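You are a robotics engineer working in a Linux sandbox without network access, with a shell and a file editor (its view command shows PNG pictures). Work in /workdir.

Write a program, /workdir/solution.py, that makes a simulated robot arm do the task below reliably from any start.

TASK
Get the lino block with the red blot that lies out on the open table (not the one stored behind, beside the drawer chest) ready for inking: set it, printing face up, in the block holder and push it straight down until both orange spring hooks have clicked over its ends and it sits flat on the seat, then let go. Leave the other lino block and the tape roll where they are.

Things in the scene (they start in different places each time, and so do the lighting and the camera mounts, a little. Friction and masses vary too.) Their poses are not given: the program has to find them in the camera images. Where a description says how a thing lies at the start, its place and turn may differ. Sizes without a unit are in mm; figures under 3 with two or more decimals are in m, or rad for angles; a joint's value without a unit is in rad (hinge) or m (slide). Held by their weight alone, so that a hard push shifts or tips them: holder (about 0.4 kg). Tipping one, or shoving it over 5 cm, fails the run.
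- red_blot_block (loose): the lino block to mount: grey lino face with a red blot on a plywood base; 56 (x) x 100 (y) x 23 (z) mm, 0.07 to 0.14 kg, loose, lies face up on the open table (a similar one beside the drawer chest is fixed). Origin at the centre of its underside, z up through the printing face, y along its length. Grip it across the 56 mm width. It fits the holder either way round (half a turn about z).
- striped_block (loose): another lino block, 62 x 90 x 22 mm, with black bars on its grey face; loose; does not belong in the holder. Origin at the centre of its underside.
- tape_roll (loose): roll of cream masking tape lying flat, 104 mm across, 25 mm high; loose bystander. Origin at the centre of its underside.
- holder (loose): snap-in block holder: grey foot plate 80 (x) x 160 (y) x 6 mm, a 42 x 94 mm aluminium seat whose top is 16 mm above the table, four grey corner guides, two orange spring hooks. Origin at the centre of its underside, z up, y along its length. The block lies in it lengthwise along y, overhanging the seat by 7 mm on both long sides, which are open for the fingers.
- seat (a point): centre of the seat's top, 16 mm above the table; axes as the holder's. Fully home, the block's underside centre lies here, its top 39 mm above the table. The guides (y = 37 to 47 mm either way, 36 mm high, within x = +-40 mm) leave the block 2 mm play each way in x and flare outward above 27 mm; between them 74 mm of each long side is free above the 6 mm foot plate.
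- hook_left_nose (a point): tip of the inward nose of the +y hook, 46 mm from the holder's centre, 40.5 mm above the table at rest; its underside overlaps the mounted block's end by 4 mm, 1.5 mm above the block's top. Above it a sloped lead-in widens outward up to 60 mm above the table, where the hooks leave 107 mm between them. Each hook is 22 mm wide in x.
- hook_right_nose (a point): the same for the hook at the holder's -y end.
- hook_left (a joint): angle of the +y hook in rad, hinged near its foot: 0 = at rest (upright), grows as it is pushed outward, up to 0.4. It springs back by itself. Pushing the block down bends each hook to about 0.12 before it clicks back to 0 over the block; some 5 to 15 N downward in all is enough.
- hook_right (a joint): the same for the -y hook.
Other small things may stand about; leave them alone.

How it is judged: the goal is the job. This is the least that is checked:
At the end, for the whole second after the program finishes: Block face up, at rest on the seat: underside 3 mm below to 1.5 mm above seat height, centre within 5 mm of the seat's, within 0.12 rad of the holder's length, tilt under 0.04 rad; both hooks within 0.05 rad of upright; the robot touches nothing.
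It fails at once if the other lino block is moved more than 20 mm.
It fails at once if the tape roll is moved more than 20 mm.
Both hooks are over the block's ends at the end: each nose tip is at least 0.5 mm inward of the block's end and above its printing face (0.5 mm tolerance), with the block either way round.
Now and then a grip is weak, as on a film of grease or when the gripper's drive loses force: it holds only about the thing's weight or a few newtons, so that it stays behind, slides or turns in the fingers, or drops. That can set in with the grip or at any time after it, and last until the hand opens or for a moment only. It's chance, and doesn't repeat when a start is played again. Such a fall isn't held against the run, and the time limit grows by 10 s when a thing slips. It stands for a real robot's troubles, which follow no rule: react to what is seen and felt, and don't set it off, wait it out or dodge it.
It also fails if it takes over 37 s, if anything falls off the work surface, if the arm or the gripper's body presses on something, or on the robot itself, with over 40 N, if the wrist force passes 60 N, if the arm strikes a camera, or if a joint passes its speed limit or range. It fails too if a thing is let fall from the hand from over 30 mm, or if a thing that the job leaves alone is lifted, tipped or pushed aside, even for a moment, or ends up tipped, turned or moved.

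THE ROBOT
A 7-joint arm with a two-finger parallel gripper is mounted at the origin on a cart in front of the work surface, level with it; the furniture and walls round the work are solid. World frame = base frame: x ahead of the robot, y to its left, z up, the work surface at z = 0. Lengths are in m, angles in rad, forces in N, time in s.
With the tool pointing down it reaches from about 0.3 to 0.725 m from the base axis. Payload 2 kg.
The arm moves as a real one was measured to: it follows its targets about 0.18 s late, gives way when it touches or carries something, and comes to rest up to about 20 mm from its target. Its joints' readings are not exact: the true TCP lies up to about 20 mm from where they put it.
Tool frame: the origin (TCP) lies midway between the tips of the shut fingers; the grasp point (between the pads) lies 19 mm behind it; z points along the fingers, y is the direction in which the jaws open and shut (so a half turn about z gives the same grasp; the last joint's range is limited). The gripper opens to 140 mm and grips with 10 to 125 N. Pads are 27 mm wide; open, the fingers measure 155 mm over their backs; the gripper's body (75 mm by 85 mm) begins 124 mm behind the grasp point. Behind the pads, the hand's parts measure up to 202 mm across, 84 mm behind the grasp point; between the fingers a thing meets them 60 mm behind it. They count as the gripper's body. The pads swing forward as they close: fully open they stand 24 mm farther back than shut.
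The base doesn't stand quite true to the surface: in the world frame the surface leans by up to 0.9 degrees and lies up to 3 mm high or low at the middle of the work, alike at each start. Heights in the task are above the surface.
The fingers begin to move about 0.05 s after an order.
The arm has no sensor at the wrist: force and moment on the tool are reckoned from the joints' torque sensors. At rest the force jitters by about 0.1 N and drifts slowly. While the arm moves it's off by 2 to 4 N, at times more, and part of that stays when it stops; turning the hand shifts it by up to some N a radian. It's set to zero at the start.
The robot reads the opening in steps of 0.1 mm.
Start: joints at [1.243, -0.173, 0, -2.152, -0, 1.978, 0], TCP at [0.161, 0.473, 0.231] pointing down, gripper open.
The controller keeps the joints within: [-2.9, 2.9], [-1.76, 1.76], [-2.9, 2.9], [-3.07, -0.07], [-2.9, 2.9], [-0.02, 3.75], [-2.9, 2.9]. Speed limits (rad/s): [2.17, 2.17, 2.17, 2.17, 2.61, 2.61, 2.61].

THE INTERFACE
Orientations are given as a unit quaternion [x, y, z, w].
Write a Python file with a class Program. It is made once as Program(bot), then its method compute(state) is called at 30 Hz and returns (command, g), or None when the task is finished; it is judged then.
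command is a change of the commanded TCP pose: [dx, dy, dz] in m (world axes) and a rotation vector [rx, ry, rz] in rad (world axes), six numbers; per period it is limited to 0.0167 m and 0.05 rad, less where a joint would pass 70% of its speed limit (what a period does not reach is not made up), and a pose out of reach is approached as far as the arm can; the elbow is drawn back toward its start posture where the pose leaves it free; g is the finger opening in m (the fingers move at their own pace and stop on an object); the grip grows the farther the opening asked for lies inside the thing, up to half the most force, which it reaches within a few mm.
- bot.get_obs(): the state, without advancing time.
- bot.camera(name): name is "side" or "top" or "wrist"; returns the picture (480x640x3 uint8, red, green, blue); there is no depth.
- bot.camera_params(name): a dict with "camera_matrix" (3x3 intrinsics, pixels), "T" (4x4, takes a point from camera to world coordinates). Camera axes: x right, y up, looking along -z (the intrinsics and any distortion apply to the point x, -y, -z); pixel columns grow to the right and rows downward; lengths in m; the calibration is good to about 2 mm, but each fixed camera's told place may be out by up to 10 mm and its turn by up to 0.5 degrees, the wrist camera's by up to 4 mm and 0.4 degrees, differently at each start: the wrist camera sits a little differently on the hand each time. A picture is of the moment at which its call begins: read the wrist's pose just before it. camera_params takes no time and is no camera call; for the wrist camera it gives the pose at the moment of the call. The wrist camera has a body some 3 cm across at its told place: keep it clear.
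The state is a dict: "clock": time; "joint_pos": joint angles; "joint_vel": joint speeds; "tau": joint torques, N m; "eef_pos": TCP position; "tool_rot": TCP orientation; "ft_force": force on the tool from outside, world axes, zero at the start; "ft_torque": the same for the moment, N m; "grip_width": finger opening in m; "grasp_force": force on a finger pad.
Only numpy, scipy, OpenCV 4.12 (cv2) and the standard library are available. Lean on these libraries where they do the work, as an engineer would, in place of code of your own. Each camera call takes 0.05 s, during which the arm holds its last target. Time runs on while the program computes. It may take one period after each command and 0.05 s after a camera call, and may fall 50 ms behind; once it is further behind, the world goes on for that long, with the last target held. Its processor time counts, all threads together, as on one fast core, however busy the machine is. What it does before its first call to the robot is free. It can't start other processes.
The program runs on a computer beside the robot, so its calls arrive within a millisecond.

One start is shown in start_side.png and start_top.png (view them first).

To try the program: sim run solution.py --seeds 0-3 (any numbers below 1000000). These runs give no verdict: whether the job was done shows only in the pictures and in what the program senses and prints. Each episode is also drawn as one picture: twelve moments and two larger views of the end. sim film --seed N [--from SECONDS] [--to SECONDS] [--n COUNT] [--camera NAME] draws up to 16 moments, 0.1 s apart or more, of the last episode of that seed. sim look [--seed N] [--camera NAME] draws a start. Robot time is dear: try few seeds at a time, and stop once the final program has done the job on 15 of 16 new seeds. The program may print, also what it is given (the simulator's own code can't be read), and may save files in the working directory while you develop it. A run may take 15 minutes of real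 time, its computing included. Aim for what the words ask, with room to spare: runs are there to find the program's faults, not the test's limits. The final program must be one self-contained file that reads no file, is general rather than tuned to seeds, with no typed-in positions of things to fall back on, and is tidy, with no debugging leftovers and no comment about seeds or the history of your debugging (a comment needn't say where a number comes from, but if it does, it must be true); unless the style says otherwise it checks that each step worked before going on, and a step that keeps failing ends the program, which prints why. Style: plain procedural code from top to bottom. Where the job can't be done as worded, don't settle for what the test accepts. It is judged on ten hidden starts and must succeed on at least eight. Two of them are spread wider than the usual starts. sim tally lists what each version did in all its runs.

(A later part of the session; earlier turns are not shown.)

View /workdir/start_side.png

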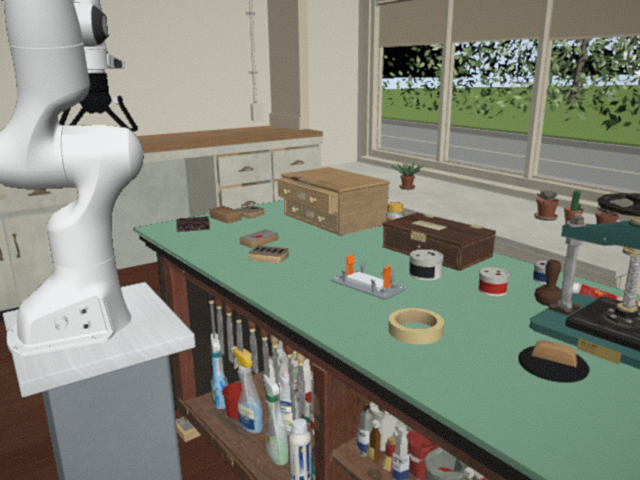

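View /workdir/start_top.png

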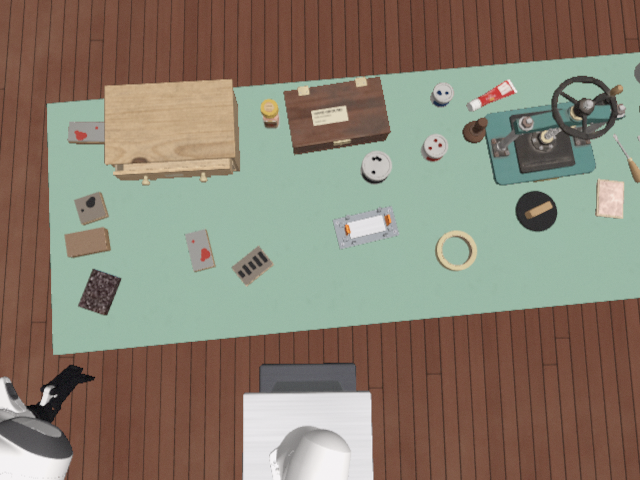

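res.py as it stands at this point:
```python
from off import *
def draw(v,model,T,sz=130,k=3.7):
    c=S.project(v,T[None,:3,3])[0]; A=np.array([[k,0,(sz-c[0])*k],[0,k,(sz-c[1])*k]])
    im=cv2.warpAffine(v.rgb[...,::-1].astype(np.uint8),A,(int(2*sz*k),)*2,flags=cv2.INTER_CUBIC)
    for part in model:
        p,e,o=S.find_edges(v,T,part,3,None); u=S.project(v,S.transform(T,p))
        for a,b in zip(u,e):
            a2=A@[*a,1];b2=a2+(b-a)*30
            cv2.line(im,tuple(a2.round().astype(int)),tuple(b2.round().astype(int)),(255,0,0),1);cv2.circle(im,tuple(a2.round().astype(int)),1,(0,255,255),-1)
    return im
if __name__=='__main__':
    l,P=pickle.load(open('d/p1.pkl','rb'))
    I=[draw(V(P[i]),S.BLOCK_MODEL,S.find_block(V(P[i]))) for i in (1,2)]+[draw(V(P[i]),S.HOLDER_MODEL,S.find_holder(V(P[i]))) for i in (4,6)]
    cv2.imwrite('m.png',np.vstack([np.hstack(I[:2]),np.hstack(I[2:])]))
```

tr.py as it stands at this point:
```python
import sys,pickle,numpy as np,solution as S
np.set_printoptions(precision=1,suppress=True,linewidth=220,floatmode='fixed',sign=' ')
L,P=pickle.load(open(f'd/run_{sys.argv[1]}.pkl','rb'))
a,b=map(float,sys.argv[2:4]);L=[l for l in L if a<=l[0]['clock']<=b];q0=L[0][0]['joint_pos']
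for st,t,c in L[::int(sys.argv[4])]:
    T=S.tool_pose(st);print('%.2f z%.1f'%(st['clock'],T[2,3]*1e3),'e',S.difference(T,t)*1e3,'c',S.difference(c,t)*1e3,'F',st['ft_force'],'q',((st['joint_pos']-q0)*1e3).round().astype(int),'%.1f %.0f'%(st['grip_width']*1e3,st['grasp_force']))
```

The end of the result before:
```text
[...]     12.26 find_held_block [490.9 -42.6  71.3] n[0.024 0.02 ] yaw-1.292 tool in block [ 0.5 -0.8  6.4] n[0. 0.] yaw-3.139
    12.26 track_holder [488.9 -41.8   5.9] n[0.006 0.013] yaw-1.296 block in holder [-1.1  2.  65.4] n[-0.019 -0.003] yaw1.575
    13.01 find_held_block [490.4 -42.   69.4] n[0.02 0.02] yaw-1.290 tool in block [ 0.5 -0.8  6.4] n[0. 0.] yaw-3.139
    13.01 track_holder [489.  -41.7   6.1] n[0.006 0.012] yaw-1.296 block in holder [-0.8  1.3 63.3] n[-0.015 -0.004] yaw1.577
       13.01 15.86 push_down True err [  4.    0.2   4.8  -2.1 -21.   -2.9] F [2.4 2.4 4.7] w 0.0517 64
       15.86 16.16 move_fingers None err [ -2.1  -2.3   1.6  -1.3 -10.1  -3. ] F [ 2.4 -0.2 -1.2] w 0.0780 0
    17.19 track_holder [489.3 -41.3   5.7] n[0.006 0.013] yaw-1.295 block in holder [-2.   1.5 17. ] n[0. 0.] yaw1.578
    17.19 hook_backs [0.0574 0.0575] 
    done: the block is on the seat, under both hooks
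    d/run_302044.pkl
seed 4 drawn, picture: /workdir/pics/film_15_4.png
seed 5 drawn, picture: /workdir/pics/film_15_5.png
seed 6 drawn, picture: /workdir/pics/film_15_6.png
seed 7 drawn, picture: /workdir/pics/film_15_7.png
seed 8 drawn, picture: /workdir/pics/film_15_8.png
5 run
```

```bash
cd /workdir; cat > r3.py <<'E'
from res import *
import sys
I=[]
for n in sys.argv[1:]:
    P=pickle.load(open(f'd/run_{n}.pkl','rb'))[1]
    v=V(P[1]);I.append(draw(v,S.HOLDER_MODEL,S.find_holder(v),120,4))
cv2.imwrite('m.png',np.vstack([np.hstack(I[:2]),np.hstack(I[2:])]))
E
python3 r3.py 308011 301890 324246 302044; python3 tr.py 302044 13 16.3 3; echo; python3 tr.py 308011 10.3 14.3 3
```

View /workdir/m.png

```text
     sup 0.79
     sup 0.85
     sup 0.76
     sup 0.16
     sup 0.19
     sup 0.31
     sup 0.00
     sup 0.29
     sup 0.11
     sup 0.16
     sup 0.00
     sup 0.11
     sup 0.07
     sup 0.00
     sup 0.07
     sup 0.12
     sup 0.00
     sup 0.00
     sup 0.00
     sup 0.00
     sup 0.10
     sup 0.00
     sup 0.80
13.01 z75.7 e [ 1.2 -1.0 -2.2 -7.6 13.7  6.0] c [  2.8   1.9   6.6  -3.3 -26.5  -1.4] F [ 2.8 -0.0 -1.6] q [ 0  0  0  0  0  0  0] 51.8 63
13.16 z76.6 e [ 0.7 -0.9  0.3 -7.3 12.2  5.9] c [  2.7   2.2   7.0  -2.6 -27.7  -3.0] F [ 2.7  0.3 -2.1] q [-4 -4  4 -3  0  0  0] 51.8 63
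13.26 z77.2 e [ 0.6 -0.8  3.2 -7.2 10.7  5.9] c [  2.5   2.5   7.0  -1.9 -28.8  -4.8] F [ 3.1  0.3 -2.8] q [-6 -7  6 -5  0  1  0] 51.8 63
13.36 z76.8 e [ 0.5 -0.7  6.0 -7.0  8.6  5.8] c [  2.4   2.7   6.8  -1.2 -29.6  -6.7] F [ 3.3 -0.2 -2.3] q [-8 -8  8 -8  0  5  0] 51.8 63
13.46 z75.4 e [ 0.1 -0.5  8.7 -6.4  6.5  5.2] c [  2.4   2.9   6.5  -0.6 -30.3  -8.2] F [ 3.4  0.2 -2.1] q [-10  -8  10 -13   1  12   0] 51.8 63
13.56 z73.2 e [-0.7 -0.1 11.1 -5.5  4.1  4.3] c [  2.9   2.9   5.9  -0.1 -30.7  -9.4] F [ 3.1  0.2 -1.5] q [-13  -8  12 -20   2  22   0] 51.8 63
13.66 z70.6 e [-1.7  0.3 12.6 -4.5  1.4  3.2] c [  3.7   2.7   5.0   0.4 -30.9 -10.2] F [ 2.4  1.5 -0.8] q [-15  -8  14 -29   4  33   0] 51.8 63
13.76 z67.7 e [-2.5  0.4 12.1 -3.9 -1.7  2.2] c [  4.8   2.6   3.5   0.8 -30.7 -10.7] F [ 1.7  1.2 -0.6] q [-17  -7  16 -38   5  46   0] 51.8 63
13.86 z64.7 e [-2.3  0.2 11.5 -3.3 -4.6  0.6] c [  5.5   2.6   1.9   1.1 -30.3 -10.6] F [ 2.1  2.5  0.0] q [-20  -3  18 -43   6  58   0] 51.8 63
13.96 z62.0 e [-1.6  0.5 12.1 -2.6 -5.8 -0.4] c [  5.9   2.4   0.2   1.4 -29.7 -10.2] F [ 1.7  2.3  1.2] q [-22   3  20 -44   8  66   0] 51.8 63
14.06 z59.2 e [-0.7  0.9 13.7 -2.0 -6.7 -1.0] c [  5.9   2.0  -1.5   1.6 -29.0  -9.8] F [ 2.2  2.9  0.7] q [-23  11  22 -44   9  74   0] 51.8 63
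14.16 z55.4 e [ 0.4  0.7 14.4 -2.1 -7.9 -1.7] c [  5.6   1.8  -2.7   1.8 -28.3  -9.2] F [ 1.8  1.3  1.7] q [-25  20  24 -44  10  85   0] 51.8 63
14.26 z49.8 e [ 0.8  0.1 13.3 -2.5 -8.1 -3.0] c [  5.2   2.1  -3.4   2.0 -27.5  -8.0] F [ 2.2  1.7 -0.2] q [-28  32  25 -46  10 100   0] 51.8 63
14.36 z42.8 e [ 0.3  0.3  9.9 -2.2 -6.2 -3.5] c [  5.3   1.9  -3.1   2.2 -26.8  -6.7] F [ 3.7  1.1  0.2] q [-30  47  27 -50  12 116   0] 51.8 63
14.46 z36.2 e [-0.3  0.6  5.8 -2.4 -3.8 -3.0] c [  5.6   1.6  -2.1   2.4 -26.5  -5.9] F [ 3.5  0.9 -0.7] q [-31  61  29 -52  12 130   0] 51.8 63
14.56 z33.1 e [ 0.5  0.1  4.5 -2.7 -5.2 -3.7] c [  5.3   1.8  -1.4   2.7 -26.1  -4.5] F [ 1.3  1.9  9.0] q [-33  69  31 -52  12 139   0] 51.8 64
14.66 z33.4 e [ 0.9  0.2  5.0 -2.6 -6.3 -3.7] c [  4.8   1.7  -5.2   3.0 -25.4  -3.3] F [ 1.9  1.9  3.9] q [-35  68  32 -52  12 140   0] 51.8 63
14.76 z33.4 e [ 0.8  0.2  5.0 -2.5 -6.2 -3.7] c [  4.6   1.6 -10.5   3.2 -24.8  -2.1] F [ 1.8  1.7  4.5] q [-37  68  34 -52  12 140   0] 51.8 63
14.86 z33.2 e [ 0.9  0.2  4.7 -2.4 -6.8 -3.6] c [  4.3   1.5 -16.9   3.4 -24.2  -0.9] F [ 0.4  2.2  7.8] q [-38  69  36 -53  12 141   0] 51.8 64
14.96 z32.9 e [ 1.5  0.4  4.4 -2.4 -9.8 -3.2] c [  3.6   1.4 -22.2   3.7 -23.3   0.1] F [-0.6  2.6 11.4] q [-40  69  37 -55  12 146   0] 51.8 64
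15.06 z32.5 e [  2.6   0.7   4.1  -2.5 -14.4  -2.6] c [  2.4   1.0 -25.9   3.9 -22.0   0.8] F [-1.7  2.4 15.1] q [-41  69  39 -56  12 153   0] 51.8 64
15.16 z32.3 e [  3.1   0.7   3.9  -2.6 -16.7  -2.5] c [  1.2   0.8 -28.0   4.1 -20.3   1.6] F [-2.1  1.9 19.0] q [-42  69  41 -58  12 157   0] 51.8 65
15.26 z32.2 e [  3.5   0.7   3.7  -2.6 -18.6  -2.6] c [ -0.1   0.6 -29.2   4.4 -18.5   2.5] F [-2.3  2.4 21.5] q [-44  69  42 -59  12 160   0] 51.8 65
15.36 z32.1 e [  3.6   0.7   3.7  -2.5 -19.0  -2.7] c [ -1.4   0.3 -23.1   4.6 -16.7   3.4] F [-2.6  2.6 22.3] q [-45  69  43 -59  12 161   0] 51.8 65
15.46 z32.1 e [  3.5   0.7   3.7  -2.4 -19.0  -2.8] c [ -2.6   0.1 -13.4   4.9 -14.8   4.3] F [-2.4  2.6 22.5] q [-47  69  45 -59  12 161   0] 51.8 65
15.56 z32.5 e [  3.7   0.5   4.0  -2.3 -19.8  -3.1] c [ -4.0  -0.1  -5.4   5.1 -12.9   5.4] F [-1.1  2.6 16.3] q [-48  68  46 -59  12 161   0] 51.8 64
15.66 z32.8 e [  3.9   0.4   4.4  -2.3 -20.4  -3.4] c [ -5.4  -0.1   0.4   5.3 -11.0   6.6] F [-0.6  2.4 11.3] q [-49  68  47 -59  12 161   0] 51.8 64
15.76 z33.0 e [  4.0   0.3   4.6  -2.2 -20.9  -3.6] c [-6.9 -0.2  4.5  5.5 -8.9  7.8] F [ 0.6  2.4  7.7] q [-51  67  48 -59  12 161   0] 51.8 64
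15.86 z33.3 e [  4.0   0.2   4.8  -2.1 -21.0  -2.9] c [-7.8 -0.2  6.6  5.6 -7.6  8.4] F [ 2.4  2.4  4.7] q [-52  66  49 -60  12 160  -1] 51.8 64
15.96 z32.8 e [  2.8   0.0   4.4  -1.9 -18.6  -1.8] c [-7.8 -0.2  6.6  5.6 -7.6  8.4] F [ 2.9  1.5  0.0] q [-53  66  50 -61  12 159  -3] 60.3 0
16.06 z31.1 e [ -0.4  -1.1   2.6  -1.5 -12.8  -2.4] c [-7.8 -0.2  6.6  5.6 -7.6  8.4] F [ 2.9  0.5 -1.2] q [-56  66  50 -65  12 157  -5] 77.6 0
16.16 z30.0 e [ 0.0  0.0 -0.4  0.0  0.0  0.0] c [-5.6  2.0  5.0  6.9  2.5 11.5] F [ 2.4 -0.2 -1.2] q [-59  66  50 -68  12 157  -7] 78.0 0
16.26 z29.7 e [-0.5 -0.5 -6.3  0.1  0.7 -0.3] c [-5.3  2.3  5.2  6.9  2.4 11.7] F [ 2.2 -0.6 -0.9] q [-60  66  50 -68  12 157  -8] 78.0 0

10.30 z89.5 e [ 1.4 -0.5 -1.0  1.9  1.4 -0.3] c [  6.2  -3.1   2.5 -18.0 -23.6 -12.2] F [-1.3  0.5  0.5] q [ 0  0  0  0  0  0  0] 51.5 62
10.45 z89.2 e [ 1.6 -0.3  0.1  1.9  1.5 -4.5] c [  5.7  -3.1   2.9 -18.2 -23.7 -12.0] F [-1.8  0.3  0.9] q [-5  0  6  0 -1  0  1] 51.5 62
10.55 z89.2 e [ 1.6 -0.1  2.1  1.8  1.6 -3.8] c [  5.1  -3.1   3.1 -18.4 -23.9 -11.5] F [-1.8  0.4  1.0] q [-8  0  9  0 -1  0  1] 51.5 62
10.65 z89.0 e [ 1.5  0.0  4.8  1.5  1.4 -3.0] c [  4.6  -3.1   3.1 -18.5 -24.0 -10.9] F [-2.0  0.3  1.2] q [-11   0  12  -1  -2   1   1] 51.5 62
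10.75 z88.2 e [ 1.3  0.1  7.8  1.3  0.5 -2.6] c [  4.1  -3.0   2.8 -18.7 -24.1  -9.9] F [-2.9  0.4  1.5] q [-15   0  16  -3  -3   5   1] 51.5 62
10.85 z86.4 e [ 0.5  0.2 10.5  1.1 -0.6 -2.3] c [  4.1  -3.0   2.2 -18.8 -24.1  -9.2] F [-2.0  0.2  1.4] q [-18   0  19  -9  -3  11   1] 51.5 62
10.95 z83.5 e [-0.4  0.3 12.1  0.8 -1.8 -2.0] c [  4.4  -3.0   1.5 -18.9 -23.9  -8.7] F [-3.4 -0.3  0.3] q [-22   2  23 -16  -4  21   1] 51.5 62
11.05 z79.2 e [-1.0  0.4 12.3  0.5 -2.5 -1.7] c [  4.9  -3.1   0.9 -18.9 -23.6  -8.2] F [-2.9 -0.4  0.2] q [-25   7  26 -22  -4  33   1] 51.5 62
11.15 z74.1 e [-1.2  0.5 11.7  0.2 -2.5 -1.5] c [  5.3  -3.1   0.7 -18.9 -23.4  -7.8] F [-1.7  0.4  0.2] q [-29  15  29 -26  -4  46   1] 51.5 62
11.25 z69.1 e [-0.7  1.1 11.2 -0.1 -2.6  0.0] c [  5.4  -3.5   0.6 -18.9 -23.1  -8.0] F [-0.7 -0.0  2.2] q [-32  25  33 -28  -4  58   1] 51.5 62
11.35 z65.2 e [ 0.3  1.3 11.8 -0.5 -3.4  0.8] c [  5.0  -4.0   0.2 -18.9 -22.8  -8.6] F [-1.3 -0.4  3.8] q [-34  33  36 -29  -4  67   1] 51.5 62
11.45 z62.3 e [ 1.0  0.8 13.4 -0.9 -4.6  0.1] c [  4.4  -4.0  -1.0 -18.8 -22.4  -8.4] F [-1.5  0.6  4.2] q [-37  40  38 -29  -4  75   1] 51.5 62
11.55 z58.9 e [ 1.5  0.7 13.7 -1.1 -6.0 -0.0] c [  3.8  -4.0  -2.5 -18.7 -21.8  -8.2] F [-0.8  1.1  2.1] q [-41  46  41 -31  -4  85   1] 51.5 62
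11.65 z53.2 e [ 1.2  1.0 10.5 -1.2 -6.2  0.7] c [  3.4  -4.4  -3.1 -18.6 -21.2  -8.7] F [-0.9  0.2  1.7] q [-43  56  44 -35  -4  99   1] 51.5 62
11.75 z46.8 e [ 0.4  1.0  6.0 -1.3 -4.8  0.9] c [  3.4  -4.8  -2.7 -18.4 -20.7  -9.1] F [-1.6  1.0  3.9] q [-46  66  47 -39  -4 113   1] 51.5 63
11.85 z42.2 e [-0.1  0.6  1.5 -1.2 -2.8  0.2] c [  3.6  -4.8  -4.5 -18.3 -20.4  -9.0] F [-0.8  1.5  1.3] q [-49  75  49 -41  -4 121   1] 51.5 62
11.95 z39.1 e [-0.5  0.4 -1.6 -0.9 -0.8  0.0] c [  3.8  -4.9  -7.3 -18.2 -20.3  -8.9] F [-1.5  0.7  0.6] q [-51  82  51 -41  -4 126   1] 51.5 62
12.05 z36.5 e [-0.9  0.1 -4.2 -1.0  0.9  0.2] c [  4.2  -5.0 -10.3 -18.1 -20.4  -9.0] F [-2.3  1.3  2.5] q [-54  87  53 -41  -5 129   1] 51.5 63
12.15 z36.1 e [-0.8 -0.2 -4.6 -0.7  0.6 -0.5] c [  4.5  -4.7 -16.4 -18.1 -20.5  -8.7] F [-3.6  0.8  7.0] q [-57  88  55 -41  -5 131   1] 51.5 63
12.25 z36.0 e [-0.8 -0.2 -4.6 -0.4  0.3 -0.8] c [  4.7  -4.6 -22.1 -18.0 -20.5  -8.3] F [-4.2  0.7  7.2] q [-59  88  57 -41  -5 131   1] 51.5 63
12.35 z35.8 e [-0.8 -0.3 -4.9 -0.0 -0.0 -1.1] c [  5.0  -4.5 -28.1 -18.0 -20.5  -7.9] F [-5.6  0.5 12.1] q [-61  88  59 -42  -5 132   1] 51.5 64
12.45 z35.7 e [-0.8 -0.3 -5.0  0.3 -0.3 -1.3] c [  5.3  -4.4 -32.2 -18.0 -20.5  -7.5] F [-6.7  0.6 16.6] q [-63  88  61 -42  -5 133   1] 51.5 64
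12.55 z35.6 e [-0.8 -0.3 -5.1  0.6 -0.4 -1.5] c [  5.6  -4.3 -34.9 -18.1 -20.4  -7.0] F [-7.2  0.6 19.6] q [-65  88  62 -42  -5 133   1] 51.5 64
12.65 z35.6 e [-0.8 -0.3 -5.1  0.8 -0.5 -1.6] c [  5.9  -4.2 -36.7 -18.2 -20.4  -6.4] F [-7.8  0.5 21.3] q [-66  88  64 -42  -5 133   1] 51.5 64
12.75 z35.6 e [-0.8 -0.3 -5.1  0.9 -0.6 -1.4] c [  6.1  -4.1 -38.1 -18.3 -20.3  -6.0] F [-8.1  0.5 22.4] q [-67  88  65 -42  -5 133   1] 51.5 64
12.85 z35.5 e [-0.8 -0.3 -5.1  0.9 -0.6 -1.2] c [  6.4  -4.0 -29.1 -18.4 -20.3  -5.7] F [-8.4  0.5 23.0] q [-69  88  66 -42  -6 133   1] 51.5 64
12.95 z35.6 e [-0.5 -0.3 -5.1  0.8 -1.5 -1.0] c [  6.6  -3.9 -20.5 -18.4 -20.2  -5.4] F [-6.2  0.2 19.1] q [-70  88  67 -42  -6 134   1] 51.5 64
13.05 z35.8 e [ 0.1 -0.4 -4.9  0.7 -3.3 -0.8] c [  6.2  -3.7 -14.4 -18.5 -19.8  -5.2] F [-6.3  0.4 15.8] q [-71  88  68 -42  -6 136   1] 51.5 64
13.15 z35.8 e [ 0.2 -0.4 -4.8  0.7 -3.4 -0.7] c [  6.2  -3.6  -8.9 -18.6 -19.5  -5.0] F [-5.9  0.2 12.8] q [-72  88  69 -42  -6 136   1] 51.5 64
13.25 z36.0 e [ 0.2 -0.4 -4.7  0.7 -3.6 -0.3] c [  6.2  -3.5  -4.9 -18.6 -19.1  -5.0] F [-4.7 -0.2  9.5] q [-73  88  71 -42  -7 136   1] 51.5 63
13.35 z36.1 e [ 0.3 -0.3 -4.6  0.5 -3.8  0.3] c [  6.1  -3.4  -2.8 -18.7 -18.9  -5.1] F [-3.9 -0.5  6.8] q [-74  88  72 -42  -7 136   1] 51.5 63
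13.45 z36.1 e [ 0.3 -0.3 -4.6 -0.1 -3.6  1.6] c [  6.1  -3.4  -2.8 -18.7 -18.9  -5.1] F [-1.6 -0.6  0.2] q [-75  88  73 -42  -9 136   1] 60.0 0
13.55 z36.0 e [ 0.3 -0.4 -4.6 -1.3 -3.3  3.7] c [  6.1  -3.4  -2.8 -18.7 -18.9  -5.1] F [-2.0 -1.0  0.3] q [-76  88  74 -42 -11 136   1] 77.6 0
13.65 z36.0 e [ 0.0  0.0 -0.4  0.0  0.0  0.0] c [  5.8  -3.0   1.8 -16.9 -15.7  -9.7] F [-1.8 -1.2  0.5] q [-77  88  75 -42 -12 136   1] 78.0 0
13.75 z36.0 e [-0.0 -0.1 -5.8 -0.1  0.0  0.3] c [  5.8  -3.0   1.8 -16.9 -15.7  -9.8] F [-1.7 -1.2  0.5] q [-78  88  76 -42 -13 136   1] 78.0 0
13.85 z36.0 e [ -0.0  -0.1 -16.0  -0.1   0.0   0.4] c [  5.8  -2.9   2.3 -16.9 -15.7 -10.0] F [-1.9 -1.3  0.4] q [-79  88  77 -42 -13 136   1] 78.0 0
13.95 z36.9 e [  1.0  -0.2 -28.5  -0.3  -1.9   0.6] c [  5.3  -2.8   4.1 -16.9 -15.6 -10.2] F [-2.5 -1.3 -0.6] q [-80  87  78 -41 -13 136   1] 78.0 0
14.05 z41.6 e [  4.8  -0.6 -38.3  -1.4 -10.4   0.9] c [  2.6  -2.5   7.1 -16.8 -14.7 -10.6] F [-1.9 -0.6 -1.7] q [-80  82  79 -36 -13 134   1] 78.0 0
14.15 z52.0 e [  7.1  -0.7 -41.8  -1.4 -13.7   0.7] c [ -0.6  -2.3  10.3 -16.6 -13.3 -10.9] F [-1.3 -0.1 -1.4] q [-81  66  80 -27 -13 113   1] 78.0 0
14.25 z68.0 e [  7.0  -0.4 -37.2  -0.6 -13.2  -0.2] c [ -2.8  -2.2  12.1 -16.5 -12.0 -10.7] F [-1.4  0.2 -2.1] q [-82  38  81 -17 -13  74   1] 78.0 0
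```

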